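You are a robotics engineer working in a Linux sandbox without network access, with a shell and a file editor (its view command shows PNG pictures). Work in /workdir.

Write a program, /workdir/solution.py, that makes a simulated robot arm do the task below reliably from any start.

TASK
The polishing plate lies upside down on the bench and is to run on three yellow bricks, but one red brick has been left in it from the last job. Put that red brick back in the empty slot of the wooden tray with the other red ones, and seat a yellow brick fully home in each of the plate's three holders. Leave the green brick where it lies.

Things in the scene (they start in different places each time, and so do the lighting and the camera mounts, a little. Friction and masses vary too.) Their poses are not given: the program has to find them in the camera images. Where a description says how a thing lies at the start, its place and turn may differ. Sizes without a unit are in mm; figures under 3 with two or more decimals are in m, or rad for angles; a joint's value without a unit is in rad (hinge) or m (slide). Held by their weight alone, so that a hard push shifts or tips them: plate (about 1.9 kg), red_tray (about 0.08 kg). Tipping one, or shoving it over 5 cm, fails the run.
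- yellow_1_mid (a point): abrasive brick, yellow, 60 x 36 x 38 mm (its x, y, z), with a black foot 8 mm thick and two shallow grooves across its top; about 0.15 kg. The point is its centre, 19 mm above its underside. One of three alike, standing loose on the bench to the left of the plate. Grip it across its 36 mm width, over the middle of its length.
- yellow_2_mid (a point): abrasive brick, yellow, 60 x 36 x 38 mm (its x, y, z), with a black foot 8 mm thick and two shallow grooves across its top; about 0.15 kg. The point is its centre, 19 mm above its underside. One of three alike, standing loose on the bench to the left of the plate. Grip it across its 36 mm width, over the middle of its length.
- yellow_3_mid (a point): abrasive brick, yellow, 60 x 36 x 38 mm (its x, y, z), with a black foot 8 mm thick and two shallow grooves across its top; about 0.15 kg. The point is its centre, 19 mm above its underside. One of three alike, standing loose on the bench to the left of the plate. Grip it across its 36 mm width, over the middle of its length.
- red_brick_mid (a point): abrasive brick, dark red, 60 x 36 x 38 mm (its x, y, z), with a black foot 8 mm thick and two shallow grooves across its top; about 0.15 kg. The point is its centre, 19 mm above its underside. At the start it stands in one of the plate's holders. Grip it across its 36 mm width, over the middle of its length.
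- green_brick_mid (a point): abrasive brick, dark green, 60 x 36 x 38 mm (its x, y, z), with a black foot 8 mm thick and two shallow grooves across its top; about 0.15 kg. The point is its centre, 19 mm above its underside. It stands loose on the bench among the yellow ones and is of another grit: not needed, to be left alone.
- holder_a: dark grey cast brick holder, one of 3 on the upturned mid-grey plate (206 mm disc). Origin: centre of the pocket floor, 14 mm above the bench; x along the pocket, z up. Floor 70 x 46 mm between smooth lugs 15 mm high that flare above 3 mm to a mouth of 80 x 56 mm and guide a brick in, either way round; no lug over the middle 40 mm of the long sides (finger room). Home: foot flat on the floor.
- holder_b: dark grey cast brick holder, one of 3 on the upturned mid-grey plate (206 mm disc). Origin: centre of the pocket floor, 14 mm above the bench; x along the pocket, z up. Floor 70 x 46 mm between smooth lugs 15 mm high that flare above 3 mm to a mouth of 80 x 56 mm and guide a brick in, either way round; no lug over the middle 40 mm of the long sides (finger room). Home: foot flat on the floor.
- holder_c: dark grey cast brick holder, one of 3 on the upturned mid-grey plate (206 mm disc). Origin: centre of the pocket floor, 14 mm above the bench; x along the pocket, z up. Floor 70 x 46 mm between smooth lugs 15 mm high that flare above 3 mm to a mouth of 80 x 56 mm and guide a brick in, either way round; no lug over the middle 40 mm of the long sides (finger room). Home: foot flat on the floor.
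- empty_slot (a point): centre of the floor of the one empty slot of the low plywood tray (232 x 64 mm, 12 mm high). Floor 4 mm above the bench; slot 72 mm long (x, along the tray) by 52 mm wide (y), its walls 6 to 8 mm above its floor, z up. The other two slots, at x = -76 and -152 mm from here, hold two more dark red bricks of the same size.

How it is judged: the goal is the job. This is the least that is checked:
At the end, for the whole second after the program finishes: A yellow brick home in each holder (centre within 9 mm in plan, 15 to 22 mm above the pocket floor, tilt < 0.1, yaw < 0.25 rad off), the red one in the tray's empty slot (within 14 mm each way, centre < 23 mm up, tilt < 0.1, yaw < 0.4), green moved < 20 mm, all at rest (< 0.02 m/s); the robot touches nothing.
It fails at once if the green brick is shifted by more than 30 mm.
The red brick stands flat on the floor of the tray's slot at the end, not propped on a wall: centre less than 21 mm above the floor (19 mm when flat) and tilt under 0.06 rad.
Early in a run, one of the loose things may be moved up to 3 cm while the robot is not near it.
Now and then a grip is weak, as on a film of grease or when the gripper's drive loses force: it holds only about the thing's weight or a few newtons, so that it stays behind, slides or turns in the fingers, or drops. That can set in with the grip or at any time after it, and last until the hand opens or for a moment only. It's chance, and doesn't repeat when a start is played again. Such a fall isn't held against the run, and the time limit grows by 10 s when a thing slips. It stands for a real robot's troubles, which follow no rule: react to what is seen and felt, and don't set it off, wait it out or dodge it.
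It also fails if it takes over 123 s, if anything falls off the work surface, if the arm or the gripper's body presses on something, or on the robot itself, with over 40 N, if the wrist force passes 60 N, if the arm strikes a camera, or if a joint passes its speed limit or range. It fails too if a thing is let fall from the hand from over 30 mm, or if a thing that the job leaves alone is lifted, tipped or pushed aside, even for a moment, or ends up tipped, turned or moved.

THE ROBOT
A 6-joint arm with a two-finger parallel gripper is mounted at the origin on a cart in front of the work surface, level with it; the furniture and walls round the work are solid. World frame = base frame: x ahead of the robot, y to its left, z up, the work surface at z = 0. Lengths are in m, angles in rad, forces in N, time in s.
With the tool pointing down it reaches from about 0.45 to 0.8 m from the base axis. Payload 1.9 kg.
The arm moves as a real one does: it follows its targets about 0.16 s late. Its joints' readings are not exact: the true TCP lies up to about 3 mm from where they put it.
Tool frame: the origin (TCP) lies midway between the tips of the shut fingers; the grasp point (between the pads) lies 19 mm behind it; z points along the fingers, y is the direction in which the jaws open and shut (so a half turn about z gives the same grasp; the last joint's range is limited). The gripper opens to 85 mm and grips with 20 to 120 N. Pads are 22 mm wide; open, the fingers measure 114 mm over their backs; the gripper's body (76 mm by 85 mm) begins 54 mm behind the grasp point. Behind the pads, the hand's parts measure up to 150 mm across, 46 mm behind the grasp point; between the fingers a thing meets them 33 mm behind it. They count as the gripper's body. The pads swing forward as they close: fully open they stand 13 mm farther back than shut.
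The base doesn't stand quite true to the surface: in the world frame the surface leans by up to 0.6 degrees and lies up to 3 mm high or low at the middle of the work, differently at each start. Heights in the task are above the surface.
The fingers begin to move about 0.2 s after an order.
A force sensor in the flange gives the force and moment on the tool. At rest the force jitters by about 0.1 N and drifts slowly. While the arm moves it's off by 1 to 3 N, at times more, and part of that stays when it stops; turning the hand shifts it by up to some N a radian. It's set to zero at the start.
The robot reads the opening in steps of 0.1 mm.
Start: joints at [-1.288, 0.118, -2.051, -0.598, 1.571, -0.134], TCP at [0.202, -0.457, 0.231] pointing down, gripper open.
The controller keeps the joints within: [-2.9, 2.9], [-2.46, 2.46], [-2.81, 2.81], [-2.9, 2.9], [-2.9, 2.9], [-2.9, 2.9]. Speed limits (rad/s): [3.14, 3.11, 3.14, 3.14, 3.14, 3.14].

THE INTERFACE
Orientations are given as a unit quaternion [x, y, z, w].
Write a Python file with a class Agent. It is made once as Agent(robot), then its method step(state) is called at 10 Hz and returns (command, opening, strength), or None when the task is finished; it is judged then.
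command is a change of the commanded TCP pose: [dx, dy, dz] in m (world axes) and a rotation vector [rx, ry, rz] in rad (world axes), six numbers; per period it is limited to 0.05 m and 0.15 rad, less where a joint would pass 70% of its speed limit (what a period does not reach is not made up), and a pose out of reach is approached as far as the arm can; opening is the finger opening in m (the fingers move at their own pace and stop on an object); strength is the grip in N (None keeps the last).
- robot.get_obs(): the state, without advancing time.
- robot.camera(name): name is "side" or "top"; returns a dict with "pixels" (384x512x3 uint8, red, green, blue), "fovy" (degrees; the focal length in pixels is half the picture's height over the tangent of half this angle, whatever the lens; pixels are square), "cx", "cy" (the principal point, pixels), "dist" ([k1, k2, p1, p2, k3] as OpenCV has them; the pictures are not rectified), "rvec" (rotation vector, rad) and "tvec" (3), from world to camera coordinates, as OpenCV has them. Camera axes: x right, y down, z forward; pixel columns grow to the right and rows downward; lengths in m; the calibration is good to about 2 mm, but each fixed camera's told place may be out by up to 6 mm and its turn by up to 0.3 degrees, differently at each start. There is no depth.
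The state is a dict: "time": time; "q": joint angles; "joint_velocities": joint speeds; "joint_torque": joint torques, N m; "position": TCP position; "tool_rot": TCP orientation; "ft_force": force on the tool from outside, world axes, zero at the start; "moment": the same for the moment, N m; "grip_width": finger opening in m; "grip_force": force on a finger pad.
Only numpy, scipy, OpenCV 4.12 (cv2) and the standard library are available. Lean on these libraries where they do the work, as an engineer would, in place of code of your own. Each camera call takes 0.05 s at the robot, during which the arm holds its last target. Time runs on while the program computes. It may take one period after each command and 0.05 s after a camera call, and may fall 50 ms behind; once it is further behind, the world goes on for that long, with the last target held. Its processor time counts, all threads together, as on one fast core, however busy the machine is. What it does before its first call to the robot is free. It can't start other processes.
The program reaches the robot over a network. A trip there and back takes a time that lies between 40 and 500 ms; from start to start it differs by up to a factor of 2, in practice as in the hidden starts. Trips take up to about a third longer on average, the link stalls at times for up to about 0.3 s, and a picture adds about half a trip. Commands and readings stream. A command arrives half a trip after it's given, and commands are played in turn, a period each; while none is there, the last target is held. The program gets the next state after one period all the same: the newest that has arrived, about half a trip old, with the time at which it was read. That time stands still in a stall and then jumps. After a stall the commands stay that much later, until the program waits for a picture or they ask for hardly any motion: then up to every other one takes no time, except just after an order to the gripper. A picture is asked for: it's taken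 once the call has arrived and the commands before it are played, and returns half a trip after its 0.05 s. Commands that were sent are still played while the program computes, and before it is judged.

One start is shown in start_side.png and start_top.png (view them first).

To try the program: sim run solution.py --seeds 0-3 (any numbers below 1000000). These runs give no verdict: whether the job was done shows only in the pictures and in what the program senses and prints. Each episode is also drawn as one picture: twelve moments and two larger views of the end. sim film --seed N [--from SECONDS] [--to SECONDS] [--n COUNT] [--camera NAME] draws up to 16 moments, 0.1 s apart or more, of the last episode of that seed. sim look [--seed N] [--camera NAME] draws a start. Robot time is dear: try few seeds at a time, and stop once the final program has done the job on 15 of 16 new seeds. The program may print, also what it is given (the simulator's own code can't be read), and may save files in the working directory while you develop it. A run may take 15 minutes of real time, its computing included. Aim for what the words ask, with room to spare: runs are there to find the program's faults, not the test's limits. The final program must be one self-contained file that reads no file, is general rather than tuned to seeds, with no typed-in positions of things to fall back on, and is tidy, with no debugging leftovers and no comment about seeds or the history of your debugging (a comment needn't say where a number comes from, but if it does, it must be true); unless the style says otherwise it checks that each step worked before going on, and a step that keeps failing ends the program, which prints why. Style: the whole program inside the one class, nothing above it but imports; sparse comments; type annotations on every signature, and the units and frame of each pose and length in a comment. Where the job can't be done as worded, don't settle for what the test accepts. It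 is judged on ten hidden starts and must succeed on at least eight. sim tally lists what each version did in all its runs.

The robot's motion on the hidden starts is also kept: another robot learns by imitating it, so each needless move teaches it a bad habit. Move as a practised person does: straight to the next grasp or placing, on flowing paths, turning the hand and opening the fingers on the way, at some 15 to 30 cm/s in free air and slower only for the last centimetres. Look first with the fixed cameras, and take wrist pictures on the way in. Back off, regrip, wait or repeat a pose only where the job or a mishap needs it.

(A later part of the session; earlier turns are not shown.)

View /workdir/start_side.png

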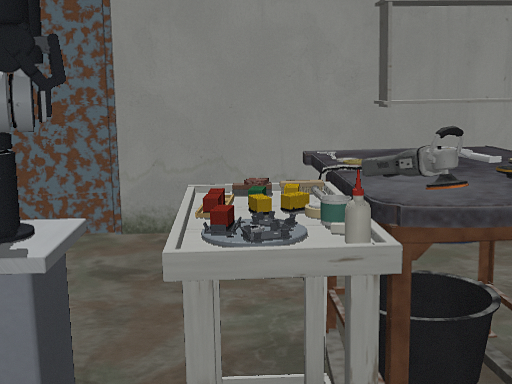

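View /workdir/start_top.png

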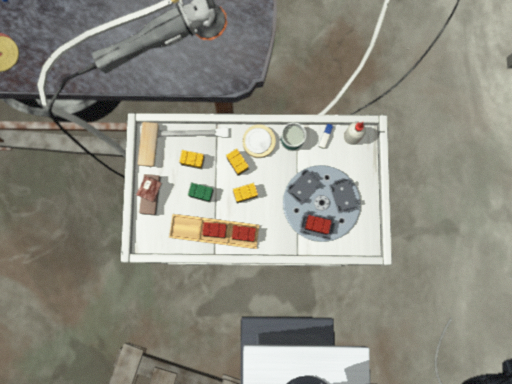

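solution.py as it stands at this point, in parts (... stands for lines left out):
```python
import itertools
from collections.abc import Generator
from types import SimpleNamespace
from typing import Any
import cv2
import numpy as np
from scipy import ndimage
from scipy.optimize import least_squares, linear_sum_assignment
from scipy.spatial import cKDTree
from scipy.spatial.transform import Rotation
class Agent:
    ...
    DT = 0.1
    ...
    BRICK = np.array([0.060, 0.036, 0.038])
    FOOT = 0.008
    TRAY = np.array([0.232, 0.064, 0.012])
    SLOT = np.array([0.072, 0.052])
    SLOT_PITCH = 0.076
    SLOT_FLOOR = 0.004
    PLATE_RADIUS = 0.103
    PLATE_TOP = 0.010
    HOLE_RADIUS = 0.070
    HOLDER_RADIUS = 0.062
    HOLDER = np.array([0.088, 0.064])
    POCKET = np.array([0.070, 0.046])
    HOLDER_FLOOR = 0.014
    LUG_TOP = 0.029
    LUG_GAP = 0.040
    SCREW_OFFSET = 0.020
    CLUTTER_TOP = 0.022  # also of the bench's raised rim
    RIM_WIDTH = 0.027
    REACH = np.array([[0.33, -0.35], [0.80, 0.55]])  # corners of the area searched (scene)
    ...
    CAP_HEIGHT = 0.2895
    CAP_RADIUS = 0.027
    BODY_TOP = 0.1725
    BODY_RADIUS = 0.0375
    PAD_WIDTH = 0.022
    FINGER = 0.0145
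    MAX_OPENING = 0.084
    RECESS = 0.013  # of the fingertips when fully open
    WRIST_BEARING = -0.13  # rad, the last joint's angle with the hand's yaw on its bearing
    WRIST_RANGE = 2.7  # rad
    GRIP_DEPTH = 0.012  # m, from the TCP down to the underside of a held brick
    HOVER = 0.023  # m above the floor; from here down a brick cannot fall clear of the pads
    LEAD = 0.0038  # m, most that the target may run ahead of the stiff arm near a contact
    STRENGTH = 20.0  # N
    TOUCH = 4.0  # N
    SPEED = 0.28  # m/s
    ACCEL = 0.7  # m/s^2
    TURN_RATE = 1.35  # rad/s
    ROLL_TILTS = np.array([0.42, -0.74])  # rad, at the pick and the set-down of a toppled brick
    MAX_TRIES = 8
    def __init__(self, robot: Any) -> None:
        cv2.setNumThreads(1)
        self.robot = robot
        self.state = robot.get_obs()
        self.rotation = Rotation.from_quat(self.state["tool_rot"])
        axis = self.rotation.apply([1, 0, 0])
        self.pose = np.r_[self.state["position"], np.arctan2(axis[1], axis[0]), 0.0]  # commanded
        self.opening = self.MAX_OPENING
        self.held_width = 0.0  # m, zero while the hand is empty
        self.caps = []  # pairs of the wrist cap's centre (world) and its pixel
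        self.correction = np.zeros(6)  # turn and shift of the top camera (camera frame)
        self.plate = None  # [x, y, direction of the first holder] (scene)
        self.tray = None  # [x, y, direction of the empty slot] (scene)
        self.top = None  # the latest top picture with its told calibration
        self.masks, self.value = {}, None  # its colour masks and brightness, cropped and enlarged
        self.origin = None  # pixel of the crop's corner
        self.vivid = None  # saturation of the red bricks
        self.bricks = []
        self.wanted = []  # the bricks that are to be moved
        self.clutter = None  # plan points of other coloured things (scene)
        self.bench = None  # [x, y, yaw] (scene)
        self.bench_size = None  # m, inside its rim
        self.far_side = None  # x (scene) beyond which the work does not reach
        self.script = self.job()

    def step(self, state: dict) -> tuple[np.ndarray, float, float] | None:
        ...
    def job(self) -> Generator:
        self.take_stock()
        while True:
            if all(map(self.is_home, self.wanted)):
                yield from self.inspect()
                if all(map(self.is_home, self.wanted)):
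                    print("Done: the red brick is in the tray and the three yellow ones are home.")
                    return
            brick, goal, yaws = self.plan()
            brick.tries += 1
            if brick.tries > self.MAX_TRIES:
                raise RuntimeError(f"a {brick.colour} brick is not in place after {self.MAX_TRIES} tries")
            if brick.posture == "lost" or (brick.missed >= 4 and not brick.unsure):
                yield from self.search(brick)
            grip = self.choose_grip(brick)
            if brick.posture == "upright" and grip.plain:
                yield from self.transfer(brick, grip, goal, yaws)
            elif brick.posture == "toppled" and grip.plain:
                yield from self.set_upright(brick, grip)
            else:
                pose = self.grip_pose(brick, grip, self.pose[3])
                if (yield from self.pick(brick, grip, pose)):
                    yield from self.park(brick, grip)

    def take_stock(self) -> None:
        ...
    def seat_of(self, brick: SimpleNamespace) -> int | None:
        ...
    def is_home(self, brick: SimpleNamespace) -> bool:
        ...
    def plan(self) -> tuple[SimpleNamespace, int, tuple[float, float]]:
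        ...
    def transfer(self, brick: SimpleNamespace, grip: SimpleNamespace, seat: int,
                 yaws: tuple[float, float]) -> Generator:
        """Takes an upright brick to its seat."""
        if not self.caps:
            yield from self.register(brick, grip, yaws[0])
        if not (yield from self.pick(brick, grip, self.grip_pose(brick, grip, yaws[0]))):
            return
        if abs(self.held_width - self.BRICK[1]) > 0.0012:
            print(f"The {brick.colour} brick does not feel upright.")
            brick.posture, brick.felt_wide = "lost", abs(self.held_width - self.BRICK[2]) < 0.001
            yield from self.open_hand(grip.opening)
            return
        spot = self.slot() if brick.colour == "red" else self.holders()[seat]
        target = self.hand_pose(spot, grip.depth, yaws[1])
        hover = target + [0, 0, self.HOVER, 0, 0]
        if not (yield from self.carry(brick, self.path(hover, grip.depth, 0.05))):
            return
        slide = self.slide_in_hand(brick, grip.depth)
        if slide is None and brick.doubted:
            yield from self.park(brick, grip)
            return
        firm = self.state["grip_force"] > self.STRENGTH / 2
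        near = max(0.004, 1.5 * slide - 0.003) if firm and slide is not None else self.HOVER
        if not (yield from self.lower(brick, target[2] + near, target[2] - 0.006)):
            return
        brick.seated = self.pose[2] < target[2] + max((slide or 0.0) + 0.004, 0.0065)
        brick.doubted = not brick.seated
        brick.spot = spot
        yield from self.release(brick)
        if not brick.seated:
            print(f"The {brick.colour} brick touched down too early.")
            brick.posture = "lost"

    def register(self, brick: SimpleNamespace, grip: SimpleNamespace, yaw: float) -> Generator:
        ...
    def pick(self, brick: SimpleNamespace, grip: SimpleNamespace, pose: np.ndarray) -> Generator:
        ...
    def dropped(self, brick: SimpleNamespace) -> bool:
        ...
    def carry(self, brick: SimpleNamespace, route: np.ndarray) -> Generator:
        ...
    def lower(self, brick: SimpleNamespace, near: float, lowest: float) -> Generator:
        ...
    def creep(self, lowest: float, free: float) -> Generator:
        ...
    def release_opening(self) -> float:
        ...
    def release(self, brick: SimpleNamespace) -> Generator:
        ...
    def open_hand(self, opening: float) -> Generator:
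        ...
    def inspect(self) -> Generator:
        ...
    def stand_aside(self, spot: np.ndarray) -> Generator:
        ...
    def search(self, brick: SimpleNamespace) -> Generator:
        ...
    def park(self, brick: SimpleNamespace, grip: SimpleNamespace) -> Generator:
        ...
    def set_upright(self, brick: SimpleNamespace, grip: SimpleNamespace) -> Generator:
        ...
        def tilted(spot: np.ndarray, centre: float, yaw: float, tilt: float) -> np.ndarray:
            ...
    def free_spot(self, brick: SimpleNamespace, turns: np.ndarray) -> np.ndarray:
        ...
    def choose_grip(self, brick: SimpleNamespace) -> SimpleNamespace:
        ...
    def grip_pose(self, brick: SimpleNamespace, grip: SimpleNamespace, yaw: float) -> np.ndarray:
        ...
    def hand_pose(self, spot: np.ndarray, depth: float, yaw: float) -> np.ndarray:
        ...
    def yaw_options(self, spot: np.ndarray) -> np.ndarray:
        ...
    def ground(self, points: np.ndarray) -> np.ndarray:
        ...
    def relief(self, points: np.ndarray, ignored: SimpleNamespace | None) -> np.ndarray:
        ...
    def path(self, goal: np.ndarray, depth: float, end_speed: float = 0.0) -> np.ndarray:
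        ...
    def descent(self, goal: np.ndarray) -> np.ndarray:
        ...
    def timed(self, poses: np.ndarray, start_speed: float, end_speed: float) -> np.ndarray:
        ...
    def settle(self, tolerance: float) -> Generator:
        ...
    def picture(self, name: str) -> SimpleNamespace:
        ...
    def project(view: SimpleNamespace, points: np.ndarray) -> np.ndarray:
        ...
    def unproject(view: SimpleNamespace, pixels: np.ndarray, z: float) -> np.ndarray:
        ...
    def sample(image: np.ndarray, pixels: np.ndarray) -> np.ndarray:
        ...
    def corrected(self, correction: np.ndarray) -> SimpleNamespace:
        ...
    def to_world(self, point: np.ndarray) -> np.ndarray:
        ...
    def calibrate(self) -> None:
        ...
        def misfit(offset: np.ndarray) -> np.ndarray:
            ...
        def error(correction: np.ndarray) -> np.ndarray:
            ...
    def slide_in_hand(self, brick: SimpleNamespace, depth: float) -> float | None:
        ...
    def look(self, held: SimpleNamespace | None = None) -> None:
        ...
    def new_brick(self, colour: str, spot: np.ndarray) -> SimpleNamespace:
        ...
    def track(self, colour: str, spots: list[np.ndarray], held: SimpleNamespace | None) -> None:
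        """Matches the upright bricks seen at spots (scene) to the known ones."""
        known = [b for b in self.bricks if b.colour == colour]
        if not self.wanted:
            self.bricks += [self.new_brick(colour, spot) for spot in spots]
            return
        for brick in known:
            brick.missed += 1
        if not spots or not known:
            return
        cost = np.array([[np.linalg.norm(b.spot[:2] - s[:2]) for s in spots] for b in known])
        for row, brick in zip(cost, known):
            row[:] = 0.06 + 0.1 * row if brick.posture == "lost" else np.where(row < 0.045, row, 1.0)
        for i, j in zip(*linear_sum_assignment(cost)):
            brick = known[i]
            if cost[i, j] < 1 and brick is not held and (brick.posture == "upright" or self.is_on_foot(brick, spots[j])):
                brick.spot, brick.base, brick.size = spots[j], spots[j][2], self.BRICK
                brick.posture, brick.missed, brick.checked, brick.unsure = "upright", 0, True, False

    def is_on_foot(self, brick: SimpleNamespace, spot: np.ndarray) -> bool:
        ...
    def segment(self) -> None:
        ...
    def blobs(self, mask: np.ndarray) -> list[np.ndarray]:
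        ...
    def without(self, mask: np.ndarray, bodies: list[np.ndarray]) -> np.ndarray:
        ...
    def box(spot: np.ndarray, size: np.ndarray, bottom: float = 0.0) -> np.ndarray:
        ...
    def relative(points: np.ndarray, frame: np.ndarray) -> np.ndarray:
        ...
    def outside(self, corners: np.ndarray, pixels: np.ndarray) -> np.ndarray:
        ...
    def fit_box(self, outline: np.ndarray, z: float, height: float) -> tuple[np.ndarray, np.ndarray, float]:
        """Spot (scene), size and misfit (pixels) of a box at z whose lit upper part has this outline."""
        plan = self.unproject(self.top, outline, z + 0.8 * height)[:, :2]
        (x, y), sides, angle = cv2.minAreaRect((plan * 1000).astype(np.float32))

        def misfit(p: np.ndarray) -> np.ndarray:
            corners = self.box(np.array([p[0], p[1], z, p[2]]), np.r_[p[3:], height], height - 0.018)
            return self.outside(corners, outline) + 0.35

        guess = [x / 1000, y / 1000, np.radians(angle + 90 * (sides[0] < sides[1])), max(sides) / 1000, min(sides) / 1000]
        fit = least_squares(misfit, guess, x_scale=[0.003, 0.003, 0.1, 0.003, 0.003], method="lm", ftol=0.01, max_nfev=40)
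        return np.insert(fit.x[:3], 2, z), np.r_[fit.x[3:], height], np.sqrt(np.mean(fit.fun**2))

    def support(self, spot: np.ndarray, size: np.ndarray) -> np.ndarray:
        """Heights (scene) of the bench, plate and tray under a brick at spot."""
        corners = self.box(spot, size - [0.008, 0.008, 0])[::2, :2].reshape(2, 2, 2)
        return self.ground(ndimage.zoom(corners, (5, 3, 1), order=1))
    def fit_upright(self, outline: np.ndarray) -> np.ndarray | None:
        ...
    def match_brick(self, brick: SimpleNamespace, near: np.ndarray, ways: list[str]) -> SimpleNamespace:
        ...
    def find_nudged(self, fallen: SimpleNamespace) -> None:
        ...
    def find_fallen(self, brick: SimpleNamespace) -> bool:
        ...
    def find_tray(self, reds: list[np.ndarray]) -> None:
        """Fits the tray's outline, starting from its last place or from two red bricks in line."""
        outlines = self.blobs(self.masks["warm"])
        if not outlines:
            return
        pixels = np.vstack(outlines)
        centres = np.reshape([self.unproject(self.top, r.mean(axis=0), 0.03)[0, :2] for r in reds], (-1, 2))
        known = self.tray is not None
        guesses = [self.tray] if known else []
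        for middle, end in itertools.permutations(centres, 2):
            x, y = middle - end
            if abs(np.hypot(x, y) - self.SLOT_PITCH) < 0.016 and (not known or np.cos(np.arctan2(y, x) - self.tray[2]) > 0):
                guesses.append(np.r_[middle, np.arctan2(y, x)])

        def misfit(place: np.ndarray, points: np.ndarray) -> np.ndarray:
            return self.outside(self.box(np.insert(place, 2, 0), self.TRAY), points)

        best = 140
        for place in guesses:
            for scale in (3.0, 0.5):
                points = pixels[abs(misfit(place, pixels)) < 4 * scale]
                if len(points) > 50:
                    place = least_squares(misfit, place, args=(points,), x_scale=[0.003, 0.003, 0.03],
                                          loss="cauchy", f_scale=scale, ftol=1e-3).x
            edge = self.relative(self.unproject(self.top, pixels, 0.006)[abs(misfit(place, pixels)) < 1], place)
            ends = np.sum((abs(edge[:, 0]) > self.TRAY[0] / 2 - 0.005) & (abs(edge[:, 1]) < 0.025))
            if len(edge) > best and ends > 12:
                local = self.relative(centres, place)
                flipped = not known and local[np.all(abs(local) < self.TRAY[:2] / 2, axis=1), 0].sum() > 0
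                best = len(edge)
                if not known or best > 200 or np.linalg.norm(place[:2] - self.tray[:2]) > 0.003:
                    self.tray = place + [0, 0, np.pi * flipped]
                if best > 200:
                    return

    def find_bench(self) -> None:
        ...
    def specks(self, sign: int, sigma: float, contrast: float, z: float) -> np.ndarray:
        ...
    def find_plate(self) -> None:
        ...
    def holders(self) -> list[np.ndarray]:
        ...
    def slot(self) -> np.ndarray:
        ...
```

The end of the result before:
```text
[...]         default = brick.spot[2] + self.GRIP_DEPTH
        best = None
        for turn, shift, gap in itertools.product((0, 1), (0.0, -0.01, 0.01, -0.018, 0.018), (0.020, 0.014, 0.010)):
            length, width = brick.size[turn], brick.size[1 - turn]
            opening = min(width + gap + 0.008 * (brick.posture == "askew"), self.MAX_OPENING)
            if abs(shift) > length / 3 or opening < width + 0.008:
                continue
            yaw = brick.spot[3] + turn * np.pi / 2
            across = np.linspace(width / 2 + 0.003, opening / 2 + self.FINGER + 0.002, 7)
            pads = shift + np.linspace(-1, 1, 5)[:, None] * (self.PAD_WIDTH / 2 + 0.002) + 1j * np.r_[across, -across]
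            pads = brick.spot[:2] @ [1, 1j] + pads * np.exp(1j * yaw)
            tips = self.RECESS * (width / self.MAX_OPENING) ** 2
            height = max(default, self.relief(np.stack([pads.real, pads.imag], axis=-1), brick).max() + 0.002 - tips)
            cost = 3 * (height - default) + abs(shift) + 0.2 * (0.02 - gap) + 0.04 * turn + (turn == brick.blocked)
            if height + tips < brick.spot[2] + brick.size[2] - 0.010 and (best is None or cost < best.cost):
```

```bash
cd /workdir; python3 - <<'E'
s=open('solution.py').read()
def rep(a,b):
    global s
    assert s.count(a)==1,a
    s=s.replace(a,b)
rep('''            brick, goal, yaws = self.plan()
            brick.tries += 1
''','''            brick, seat, yaws = self.plan()
            if brick.posture == "lost" or (brick.missed >= 4 and not brick.unsure):
                yield from self.search(brick)
                continue
            brick.tries += 1
''')
rep('''tries")
            if brick.posture == "lost" or (brick.missed >= 4 and not brick.unsure):
                yield from self.search(brick)
''','''tries")
''')
rep("self.transfer(brick, grip, goal, yaws)","self.transfer(brick, grip, seat, yaws)")
rep('''            if cost[i, j] < 1 and brick is not held and (brick.posture == "upright" or self.is_on_foot(brick, spots[j])):
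''','''            if cost[i, j] >= 1 or brick is held:
                continue
            if brick.posture == "upright" or self.is_on_foot(brick, spots[j]):
''')
rep('''        guess = [x / 1000, y / 1000, np.radians(angle + 90 * (sides[0] < sides[1])), max(sides) / 1000, min(sides) / 1000]
        fit = least_squares(misfit, guess, x_scale=[0.003, 0.003, 0.1, 0.003, 0.003], method="lm", ftol=0.01, max_nfev=40)
''','''        yaw = np.radians(angle + 90 * (sides[0] < sides[1]))
        fit = least_squares(misfit, [x / 1000, y / 1000, yaw, max(sides) / 1000, min(sides) / 1000],
                            x_scale=[0.003, 0.003, 0.1, 0.003, 0.003], method="lm", ftol=0.01, max_nfev=40)
''')
rep('''            if abs(np.hypot(x, y) - self.SLOT_PITCH) < 0.016 and (not known or np.cos(np.arctan2(y, x) - self.tray[2]) > 0):
                guesses.append(np.r_[middle, np.arctan2(y, x)])
''','''            yaw = np.arctan2(y, x)
            if abs(np.hypot(x, y) - self.SLOT_PITCH) < 0.016 and (not known or np.cos(yaw - self.tray[2]) > 0):
                guesses.append(np.r_[middle, yaw])
''')
rep("        self.pose = np.r_[self.state[\"position\"], np.arctan2(axis[1], axis[0]), 0.0]  # commanded\n        self.opening = self.MAX_OPENING\n","        self.pose = np.r_[self.state[\"position\"], np.arctan2(axis[1], axis[0]), 0.0]  # commanded (world)\n        self.opening = self.MAX_OPENING  # m, commanded\n")
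rep('''        """Takes an upright brick to its seat."""''','''        """Takes an upright brick to its seat, with the hand's yaws (world) at the two ends."""''')
open('solution.py','w').write(s)
E
awk 'length>120{print FNR": "length}' solution.py; grep -n "lambda\|dbg\|seed" solution.py; python3 - <<'E'
import ast
t=ast.parse(open('/workdir/solution.py').read())
for n in ast.walk(t):
    if isinstance(n,ast.FunctionDef) and (n.returns is None or any(a.annotation is None and a.arg!='self' for a in n.args.args)): print('unannotated',n.name)
print([type(n).__name__ for n in t.body])
E
sed -n 470,800p solution.py
```

```bash
cd /workdir; sim run solution.py --seeds 100-103
```

```text
['Import', 'ImportFrom', 'ImportFrom', 'ImportFrom', 'Import', 'Import', 'ImportFrom', 'ImportFrom', 'ImportFrom', 'ImportFrom', 'ClassDef']
            cost = 3 * (height - default) + abs(shift) + 0.2 * (0.02 - gap) + 0.04 * turn + (turn == brick.blocked)
            if height + tips < brick.spot[2] + brick.size[2] - 0.010 and (best is None or cost < best.cost):
                plain = not turn and not shift and (brick.posture == "upright" or height < default + 0.001)
                best = SimpleNamespace(cost=cost, turn=turn, shift=shift, opening=opening, height=height,
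                                       depth=height - brick.base, plain=plain)
                if cost == 0:
                    break
        if best is None:
            raise RuntimeError(f"no room for the fingers round a {brick.colour} brick")
        return best

    def grip_pose(self, brick: SimpleNamespace, grip: SimpleNamespace, yaw: float) -> np.ndarray:
        """Pose (world) for the grip, turned as near to yaw as it can be."""
        angle = brick.spot[3] + grip.turn * np.pi / 2
        spot = np.r_[brick.spot[:2] + grip.shift * np.array([np.cos(angle), np.sin(angle)]), brick.spot[2], angle]
        return self.hand_pose(spot, grip.height - spot[2], yaw)

    def hand_pose(self, spot: np.ndarray, depth: float, yaw: float) -> np.ndarray:
        """Pose (world) with the TCP depth above spot (scene), along it and turned nearest to yaw."""
        x, y, _ = self.to_world(spot[:3] + [0, 0, self.BRICK[2] / 2])
        options = self.yaw_options(spot)
        return np.array([x, y, spot[2] + depth, options[np.argmin(abs(options - yaw))], 0.0])

    def yaw_options(self, spot: np.ndarray) -> np.ndarray:
        """Yaws (world) along spot (scene) that the last joint can reach."""
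        options = spot[3] % np.pi + np.pi * np.arange(-2, 2)
        return options[abs(options - np.arctan2(spot[1], spot[0]) - self.WRIST_BEARING) < self.WRIST_RANGE]

    def ground(self, points: np.ndarray) -> np.ndarray:
        """Height of the bench, plate or tray at the plan points (scene)."""
        height = np.zeros(points.shape[:-1])
        if self.plate is not None:
            height[np.linalg.norm(points - self.plate[:2], axis=-1) < self.PLATE_RADIUS] = self.PLATE_TOP
            for holder in self.holders():
                local = abs(self.relative(points, holder))
                height[np.all(local < self.HOLDER / 2, axis=-1)] = self.LUG_TOP
                gap = (local[..., 0] < self.LUG_GAP / 2) & (local[..., 1] < self.HOLDER[1] / 2)
                height[gap | np.all(local < self.POCKET / 2, axis=-1)] = self.HOLDER_FLOOR
        if self.tray is not None:
            local = abs(self.relative(points, self.tray))
            height[np.all(local < self.TRAY[:2] / 2, axis=-1)] = self.TRAY[2]
            local[..., 0] = np.minimum(local[..., 0], abs(local[..., 0] - self.SLOT_PITCH))
            height[np.all(local < self.SLOT / 2, axis=-1)] = self.SLOT_FLOOR
        return height

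    def relief(self, points: np.ndarray, ignored: SimpleNamespace | None) -> np.ndarray:
        """Height of all that stands at the plan points (scene), one brick left out."""
        cluttered = np.isfinite(self.clutter.query(points, distance_upper_bound=0.002)[0])
        cluttered |= np.any(abs(self.relative(points, self.bench)) > self.bench_size / 2, axis=-1)
        height = np.maximum(self.ground(points), cluttered * self.CLUTTER_TOP)
        for brick in self.bricks:
            if brick is not ignored:
                inside = np.all(abs(self.relative(points, brick.spot)) < brick.size[:2] / 2, axis=-1)
                height = np.maximum(height, inside * (brick.spot[2] + brick.size[2]))
        return height

    # ---- Paths

    def path(self, goal: np.ndarray, depth: float, end_speed: float = 0.0) -> np.ndarray:
        """Poses (world) that rise, cross over and sink onto goal, clear to depth below the TCP."""
        start = self.pose
        share = (1 - np.cos(np.linspace(0, np.pi, 121))) / 2
        poses = start + np.outer(share, goal - start)
        across = (goal - start)[1::-1] * [1, -1]
        span = max(np.linalg.norm(across), 1e-6)
        greens = [b.spot[:2] for b in self.bricks if b.colour == "green"]
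        if self.held_width and greens and span > 0.15:
            # A brick is carried past the green one rather than over it.
            for bow in (0.0, 0.05, -0.05, 0.1, -0.1, 0.17, -0.17):
                plan = poses[:, :2] + np.outer(bow * np.sin(np.pi * share), across)
                if np.linalg.norm(plan - greens[0], axis=1).min() > 0.05:
                    poses[:, :2] = plan
                    break
        around = np.mgrid[-3:4, -3:4].reshape(2, -1).T * 0.018
        highest = max(self.relief(poses[::4, None, :2] + around, None).max(), 0.04)
        cruise = max(highest + 0.026 + depth, goal[2])
        run = min(0.5, 0.07 / span)
        dip = 1 - np.sqrt(1 - (1 - np.minimum(share / run, 1)) ** 2)
        poses[:, 2] = (cruise + max(start[2] - cruise, 0) * (1 - share) ** 1.3
                       - np.clip(cruise - start[2], 0, 0.03) * dip - np.clip(cruise - goal[2], 0, 0.022) * dip[::-1])
        return self.timed(np.vstack([start, poses, goal]), 0.0, end_speed)

    def descent(self, goal: np.ndarray) -> np.ndarray:
        """Poses (world) down to goal that put a small offset right first."""
        line = goal.copy()
        line[2] = 0.65 * self.pose[2] + 0.35 * goal[2]
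        return self.timed(np.array([self.pose, line, goal]), 0.04, 0.01)

    def timed(self, poses: np.ndarray, start_speed: float, end_speed: float) -> np.ndarray:
        """One pose (world) per period along a polyline of poses, slowing for bends and the end."""
        weights = np.r_[1, 1, 1, [self.SPEED / self.TURN_RATE] * 2]
        length = np.r_[0, np.cumsum(np.linalg.norm(np.diff(poses, axis=0) * weights, axis=1) + 1e-9)]
        s = np.linspace(0, length[-1], int(length[-1] / 0.002) + 3)
        poses = np.column_stack([np.interp(s, length, column) for column in poses.T])
        smooth = ndimage.gaussian_filter1d(poses[:, :3], 3, axis=0, mode="nearest")
        curvature = np.linalg.norm(np.gradient(np.gradient(smooth, s, axis=0), s, axis=0), axis=1)
        limit = np.minimum(1.5 * self.ACCEL / (curvature + 1e-6), self.SPEED**2)
        limit = np.minimum(limit, (0.04 + 3.0 * (s[-1] - s)) ** 2)
        limit[0], limit[-1] = start_speed**2, end_speed**2
        speed = np.sqrt((limit + 2 * self.ACCEL * abs(s[:, None] - s)).min(axis=1))
        time = np.r_[0, np.cumsum(2 * np.diff(s) / (speed[1:] + speed[:-1]))]
        ticks = np.linspace(0, time[-1], int(np.ceil(time[-1] / self.DT)) + 1)[1:]
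        return np.column_stack([np.interp(ticks, time, column) for column in poses.T])

    def settle(self, tolerance: float) -> Generator:
        for _ in range(20):
            if np.linalg.norm(self.state["position"] - self.pose[:3]) < tolerance:
                return
            yield self.pose
        raise RuntimeError("the arm does not reach its target")

    # ---- Cameras

    def picture(self, name: str) -> SimpleNamespace:
        shot = self.robot.camera(name)
        self.state = self.robot.get_obs()
        focal = shot["pixels"].shape[0] / 2 / np.tan(np.radians(shot["fovy"]) / 2)
        return SimpleNamespace(
            rgb=shot["pixels"].astype(np.float32) / 255,
            matrix=np.array([[focal, 0, shot["cx"]], [0, focal, shot["cy"]], [0, 0, 1]]),
            dist=np.asarray(shot["dist"], float),
            rot=cv2.Rodrigues(np.asarray(shot["rvec"], float))[0],
            shift=np.asarray(shot["tvec"], float))

    @staticmethod
    def project(view: SimpleNamespace, points: np.ndarray) -> np.ndarray:
        """Pixels of points given in the frame of the view's calibration."""
        local = np.reshape(points, (-1, 3)) @ view.rot.T + view.shift
        return cv2.projectPoints(local, np.zeros(3), np.zeros(3), view.matrix, view.dist)[0][:, 0]

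    @staticmethod
    def unproject(view: SimpleNamespace, pixels: np.ndarray, z: float) -> np.ndarray:
        """Points at height z, in the frame of the view's calibration, that are seen at pixels."""
        flat = cv2.undistortPoints(np.array(pixels, float).reshape(-1, 1, 2), view.matrix, view.dist)[:, 0]
        rays = np.c_[flat, np.ones(len(flat))] @ view.rot
        eye = -view.rot.T @ view.shift
        return eye + rays * ((z - eye[2]) / rays[:, 2:])

    @staticmethod
    def sample(image: np.ndarray, pixels: np.ndarray) -> np.ndarray:
        return cv2.remap(image, pixels.astype(np.float32), None, cv2.INTER_CUBIC)

    def corrected(self, correction: np.ndarray) -> SimpleNamespace:
        turn = cv2.Rodrigues(correction[:3])[0]
        return SimpleNamespace(matrix=self.top.matrix, dist=self.top.dist, rot=turn @ self.top.rot,
                               shift=turn @ self.top.shift + correction[3:])

    def to_world(self, point: np.ndarray) -> np.ndarray:
        """Takes a point from the scene to the world."""
        return self.unproject(self.corrected(self.correction), self.project(self.top, point), point[2])[0]

    def calibrate(self) -> None:
        """Registers the top camera to the arm by the outline of the wrist's round cap."""
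        if abs(self.pose[4]) > 0.01 or np.linalg.norm(self.state["position"][:2] - self.pose[:2]) > 0.005:
            return
        centre = self.state["position"] - Rotation.from_quat(self.state["tool_rot"]).apply([0, 0, self.CAP_HEIGHT])
        view = self.corrected(self.correction)
        away = centre + view.rot.T @ view.shift
        angles = np.arctan2(away[1], away[0]) + np.linspace(-1.55, 1.55, 41)
        rim = centre + self.CAP_RADIUS * np.c_[np.cos(angles), np.sin(angles), 0 * angles]
        middle, rim = self.project(view, centre)[0], self.project(view, rim)
        if not np.all((middle > 30) & (middle < np.array(self.top.rgb.shape[1::-1]) - 30)):
            return
        normals = (rim - middle) / np.linalg.norm(rim - middle, axis=1, keepdims=True)
        light = cv2.pow(self.top.rgb, 2.2)
        colour = np.median(self.sample(light, (middle + 0.3 * (rim - middle))[None])[0], axis=0)
        unlike = np.linalg.norm(light - colour, axis=2) / np.linalg.norm(colour)

        reach = 3 if self.caps else 9
        shifts = np.mgrid[-reach:reach + 0.5:0.5, -reach:reach + 0.5:0.5].reshape(2, -1).T
        inner, outer = (np.clip(self.sample(unlike, rim + shifts[:, None] + side * normals), 0.15, 0.8)
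                        for side in (-2.2, 0.8))
        shift = shifts[np.argmax((outer - 2 * inner).sum(axis=1))]
        steps = np.arange(-3, 2.6, 0.125)
        profiles = self.sample(unlike, rim[:, None] + shift + steps[:, None] * normals[:, None])
        slopes = ndimage.gaussian_filter1d(profiles, 3, axis=1, order=1, mode="nearest") / 0.125
        peaks = (slopes == ndimage.maximum_filter1d(slopes, 9, axis=1)) & (slopes > 0.2)
        clear = peaks.any(axis=1)
        edge = steps[peaks.argmax(axis=1)][clear]

        def misfit(offset: np.ndarray) -> np.ndarray:
            return normals[clear] @ offset - edge

        if clear.sum() < 20:
            return
        fit = least_squares(misfit, np.zeros(2), loss="cauchy", f_scale=0.3)
        good = normals[clear][abs(fit.fun) < 0.5]
        if len(good) < 20 or np.linalg.eigvalsh(good.T @ good)[0] < 5:
            return
        self.caps.append((centre, middle + shift + fit.x))
        points, pixels = (np.array(column) for column in zip(*self.caps))

        def error(correction: np.ndarray) -> np.ndarray:
            miss = self.project(self.corrected(correction), points) - pixels
            return np.r_[miss.ravel() / 0.4, correction[:3] / 0.0025, correction[3:] / 0.004]

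        self.correction = least_squares(error, self.correction, x_scale=0.003, method="lm").x

    def slide_in_hand(self, brick: SimpleNamespace, depth: float) -> float | None:
        """How much lower than depth (m) the held brick hangs, or None if it is not seen level."""
        view = self.picture("side")
        tcp = self.state["position"]
        sight = tcp + view.rot.T @ view.shift
        sight = sight[:2] / np.linalg.norm(sight[:2])

        # The shoulders of the gripper's dark body give this camera's error.
        along, down = np.linspace(-0.9, 0.9, 10), np.linspace(0.004, 0.03, 5)
        sideways = np.r_[along, [-1] * 5, [1] * 5] * self.BODY_RADIUS
        rim = tcp + np.c_[np.outer(sideways, [sight[1], -sight[0]]), self.BODY_TOP - np.r_[0 * along, down, down]]
        normals = np.repeat([[0, -1], [-1, 0], [1, 0]], [10, 5, 5], axis=0)
        shifts = np.mgrid[-9:9.5:0.5, -9:9.5:0.5].reshape(2, -1).T
        rim = self.project(view, rim) + shifts[:, None]
        grey = cv2.GaussianBlur(view.rgb.mean(axis=2), (0, 0), 0.8)
        shift = shifts[np.argmax((self.sample(grey, rim + normals) - self.sample(grey, rim - normals)).sum(axis=1))]

        # Yellow bricks show their foot's near edge; the tray hides it, but not the far top edge.
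        side = 1 if brick.colour == "red" else -1
        ends, flanks = np.linspace(-0.011, 0.011, 5), np.array([-0.027, -0.025, -0.023, 0.023, 0.025, 0.027])
        edge = np.r_[self.BRICK[0] / 2 + 1j * ends, flanks + 0.5j * self.BRICK[1]] * np.exp(1j * self.pose[3])
        facing = side * (np.r_[[1] * 5, [1j] * 6] * np.exp(1j * self.pose[3]) / (sight @ [1, 1j])).real
        edge = (edge * np.sign(facing))[abs(facing) > 0.5]
        level = (self.BRICK[2] if side > 0 else self.FOOT) - depth
        slides = np.arange(-0.008, 0.022, 0.001)
        points = tcp + np.stack(np.broadcast_arrays(edge.real, edge.imag, level - slides[:, None]), axis=-1)
        pixels = (self.project(view, points) + shift).reshape(len(slides), -1, 2)
        r, g, b = cv2.split(view.rgb)
        tint = (r - g if side > 0 else g - b) / (r + 0.1)
        inside, outside = (self.sample(tint, pixels + [0, way * side]) for way in (1.3, -1.3))
        matches = slides[(inside - outside > max(0.5 * np.percentile(inside, 85), 0.1)).mean(axis=1) > 0.6]
        return float(matches[matches < matches[0] + 0.007].mean()) if len(matches) else None

    # ---- The top picture

    def look(self, held: SimpleNamespace | None = None) -> None:
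        """Updates the camera's error and everything that the arm does not hide."""
        self.top = self.picture("top")
        self.calibrate()
        self.segment()
        before = self.plate
        self.find_plate()
        if before is not None and np.linalg.norm(self.plate[:2] - before[:2]) > 0.002:
            for brick in self.bricks:
                if brick.spot[2] == self.HOLDER_FLOOR:
                    place = self.relative(brick.spot, before) @ [1, 1j] * np.exp(1j * self.plate[2])
                    brick.spot = np.r_[self.plate[:2] + [place.real, place.imag], brick.spot[2],
                                       brick.spot[3] + self.plate[2] - before[2]]
        outlines = {colour: self.blobs(self.masks[colour]) for colour in ("red", "yellow", "green")}
        self.find_tray(outlines["red"])
        for colour, blobs in outlines.items():
            self.track(colour, [spot for spot in map(self.fit_upright, blobs) if spot is not None], held)

    def new_brick(self, colour: str, spot: np.ndarray) -> SimpleNamespace:
        return SimpleNamespace(
            colour=colour,
            spot=spot,
            size=self.BRICK,  # m, as it lies: along the spot's yaw, across it and up
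            base=spot[2],  # m, the lowest that it can reach down to (scene)
            posture="upright",  # or "toppled" (flat on another face), "askew" or "lost"
            missed=0,  # top pictures since it was last seen upright and clear
            unsure=False,  # its spot is rough, so the fingers feel their way down
            blocked=None,  # the turn of a grip that has just failed
            felt_wide=False,  # it measured 38 mm across, so it lies on its side
            seated=False,  # the hand set it down at the height of the floor
            doubted=False,  # the last set-down was too high
            checked=False,  # seen since the hand let go of it
            tries=0)

    def track(self, colour: str, spots: list[np.ndarray], held: SimpleNamespace | None) -> None:
        """Matches the upright bricks seen at spots (scene) to the known ones."""
        known = [b for b in self.bricks if b.colour == colour]
        if not self.wanted:
            self.bricks += [self.new_brick(colour, spot) for spot in spots]
            return
        for brick in known:
            brick.missed += 1
        if not spots or not known:
            return
        cost = np.array([[np.linalg.norm(b.spot[:2] - s[:2]) for s in spots] for b in known])
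        for row, brick in zip(cost, known):
            row[:] = 0.06 + 0.1 * row if brick.posture == "lost" else np.where(row < 0.045, row, 1.0)
        for i, j in zip(*linear_sum_assignment(cost)):
            brick = known[i]
            if cost[i, j] >= 1 or brick is held:
                continue
            if brick.posture == "upright" or self.is_on_foot(brick, spots[j]):
                brick.spot, brick.base, brick.size = spots[j], spots[j][2], self.BRICK
                brick.posture, brick.missed, brick.checked, brick.unsure = "upright", 0, True, False

    def is_on_foot(self, brick: SimpleNamespace, spot: np.ndarray) -> bool:
        """Tells an upright brick at spot (scene) from one on its side, whose outline is much the same."""
        return not brick.felt_wide and self.match_brick(brick, spot[:2], ["foot", "side"]).way == "foot"

    def segment(self) -> None:
        """Colour masks of the searched area, at three times the picture's resolution."""
        corners = self.project(self.top, np.array(list(itertools.product(*self.REACH.T, (0.0,)))))
        low, high = np.maximum(corners.min(axis=0), 0).astype(int), corners.max(axis=0).astype(int)
        self.origin = low - 1 / 3
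        crop = cv2.resize(self.top.rgb[low[1]:high[1], low[0]:high[0]], None, fx=3, fy=3)
        hue, sat, value = cv2.split(cv2.cvtColor(crop, cv2.COLOR_RGB2HSV))
        self.value, lit = value, value > 0.12
        red = ((hue < 20) | (hue > 340)) & lit
        amber = (hue >= 20) & (hue < 75) & lit
        if not self.wanted:
            # Glare washes all colours out alike, so saturation is taken relative to the red bricks'.
            self.vivid = np.percentile(np.r_[sat[red & (sat > 0.3) & (value > 0.5)], 0.6], 70)
        sat = sat / self.vivid
        core = cv2.morphologyEx((amber & (hue > 36) & (sat > 0.82)).astype(np.uint8), cv2.MORPH_OPEN, np.ones((9, 9)))
        yellow = cv2.dilate(core, cv2.getStructuringElement(cv2.MORPH_ELLIPSE, (11, 11))) > 0
        self.masks = {"yellow": yellow & amber & (sat > 0.47), "red": red & (sat > 0.45),
                      "green": (hue > 100) & (hue < 175) & lit & (sat > 0.27),
                      "warm": (red | amber) & ~yellow & (sat > 0.33), "black": value < 0.38}

    def blobs(self, mask: np.ndarray) -> list[np.ndarray]:
        """Outlines (pixels) of the larger patches in a mask."""
        mask = cv2.morphologyEx(mask.astype(np.uint8), cv2.MORPH_OPEN, np.ones((5, 5)))
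        contours = cv2.findContours(mask, cv2.RETR_EXTERNAL, cv2.CHAIN_APPROX_NONE)[0]
        return [c[::3, 0] / 3 + self.origin for c in contours if cv2.contourArea(c) > 700]

    def without(self, mask: np.ndarray, bodies: list[np.ndarray]) -> np.ndarray:
        """The mask less the silhouettes of convex bodies, given by their corners (scene)."""
        mask = mask.astype(np.uint8)
        for corners in bodies:
            hull = cv2.convexHull(np.round(3 * (self.project(self.top, corners) - self.origin)).astype(np.int32))
            cv2.fillConvexPoly(mask, hull, 0)
            cv2.polylines(mask, [hull], True, 0, 5)
        return mask

    @staticmethod
    def box(spot: np.ndarray, size: np.ndarray, bottom: float = 0.0) -> np.ndarray:
        """Corners (scene) of the part above bottom of a box that stands at spot."""
        x, y, z = np.array(list(itertools.product(
```

```text
seed 100: ran (34.72 s, 0.68 s of it while the program computed)
  peaks (forces smoothed over 0.04 s; joint_speed as a share of its limit): {'wrist_N': 19.32, 'joint_speed': 0.28}
  printed:
    A yellow brick slipped out at 24.8 s.
    Done: the red brick is in the tray and the three yellow ones are home.
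seed 101: ran (37.19 s, 0.82 s of it while the program computed)
  peaks (forces smoothed over 0.04 s; joint_speed as a share of its limit): {'wrist_N': 22.18, 'joint_speed': 0.41}
  printed:
    A yellow brick slipped out at 25.2 s.
    Done: the red brick is in the tray and the three yellow ones are home.
seed 102: ran (34.17 s, 0.58 s of it while the program computed)
  peaks (forces smoothed over 0.04 s; joint_speed as a share of its limit): {'wrist_N': 24.91, 'joint_speed': 0.36}
  printed:
    Done: the red brick is in the tray and the three yellow ones are home.
seed 103: ran (33.57 s, 0.65 s of it while the program computed)
  peaks (forces smoothed over 0.04 s; joint_speed as a share of its limit): {'wrist_N': 22.41, 'joint_speed': 0.37}
  printed:
    Done: the red brick is in the tray and the three yellow ones are home.
seed 100 drawn, picture: /workdir/pics/film_39_100.png
seed 101 drawn, picture: /workdir/pics/film_39_101.png
seed 102 drawn, picture: /workdir/pics/film_39_102.png
seed 103 drawn, picture: /workdir/pics/film_39_103.png
4 run
```

```bash
cd /workdir; cat > ends.py <<'E'
import sys,glob,cv2,numpy as np,os
I=[]
for s in sys.argv[1:]:
    im=cv2.imread(max(glob.glob('pics/film_*_%s.png'%s),key=os.path.getmtime))
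    t=cv2.resize(im[790:1010,130:480],None,fx=1.6,fy=1.6,interpolation=cv2.INTER_CUBIC)
    d=cv2.resize(im[868:978,800:1020],None,fx=3.2,fy=3.2,interpolation=cv2.INTER_CUBIC); d=(255*(d/255.)**.75).astype('u1')
    r=np.hstack([t,d]); cv2.putText(r,s,(5,25),0,.9,(255,0,0),2); I.append(r)
cv2.imwrite('pics/ends.png',np.vstack(I))
E
python3 ends.py 100 101 102 103
```

View /workdir/pics/ends.png

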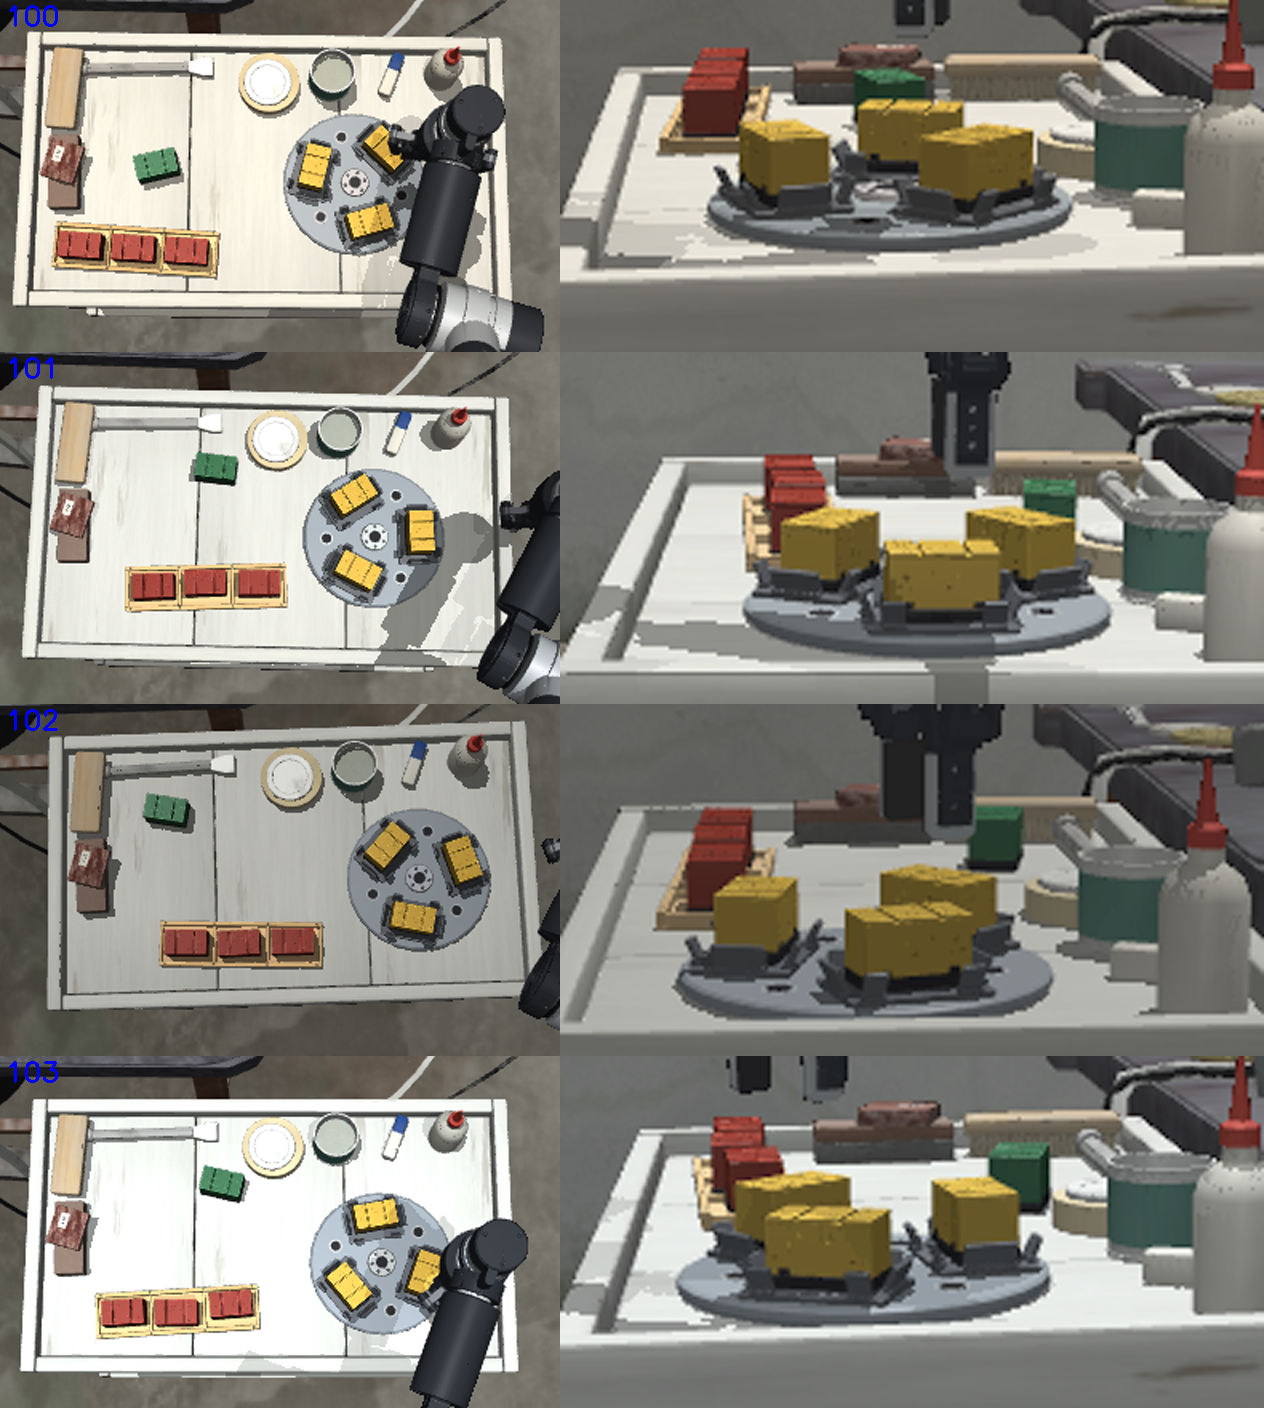

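```bash
cd /workdir; sim run solution.py --seeds 104-109 | grep -v "drawn\|printed:"; python3 ends.py 104 105 106 107 108 109
```

View /workdir/pics/ends.png

```text
seed 104: ran (31.73 s, 0.62 s of it while the program computed)
  peaks (forces smoothed over 0.04 s; joint_speed as a share of its limit): {'wrist_N': 21.98, 'joint_speed': 0.4}
    Done: the red brick is in the tray and the three yellow ones are home.
seed 105: ran (31.9 s, 0.66 s of it while the program computed)
  peaks (forces smoothed over 0.04 s; joint_speed as a share of its limit): {'wrist_N': 18.78, 'joint_speed': 0.41}
    Done: the red brick is in the tray and the three yellow ones are home.
seed 106: ran (34.36 s, 0.68 s of it while the program computed)
  peaks (forces smoothed over 0.04 s; joint_speed as a share of its limit): {'wrist_N': 19.54, 'joint_speed': 0.37}
    Done: the red brick is in the tray and the three yellow ones are home.
seed 107: ran (31.73 s, 0.66 s of it while the program computed)
  peaks (forces smoothed over 0.04 s; joint_speed as a share of its limit): {'wrist_N': 21.52, 'joint_speed': 0.31}
    Done: the red brick is in the tray and the three yellow ones are home.
seed 108: ran (32.76 s, 0.67 s of it while the program computed)
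  peaks (forces smoothed over 0.04 s; joint_speed as a share of its limit): {'wrist_N': 21.19, 'joint_speed': 0.34}
    Done: the red brick is in the tray and the three yellow ones are home.
seed 109: ran (44.84 s, 0.85 s of it while the program computed)
  peaks (forces smoothed over 0.04 s; joint_speed as a share of its limit): {'wrist_N': 17.74, 'joint_speed': 0.44}
    Done: the red brick is in the tray and the three yellow ones are home.
6 run
```

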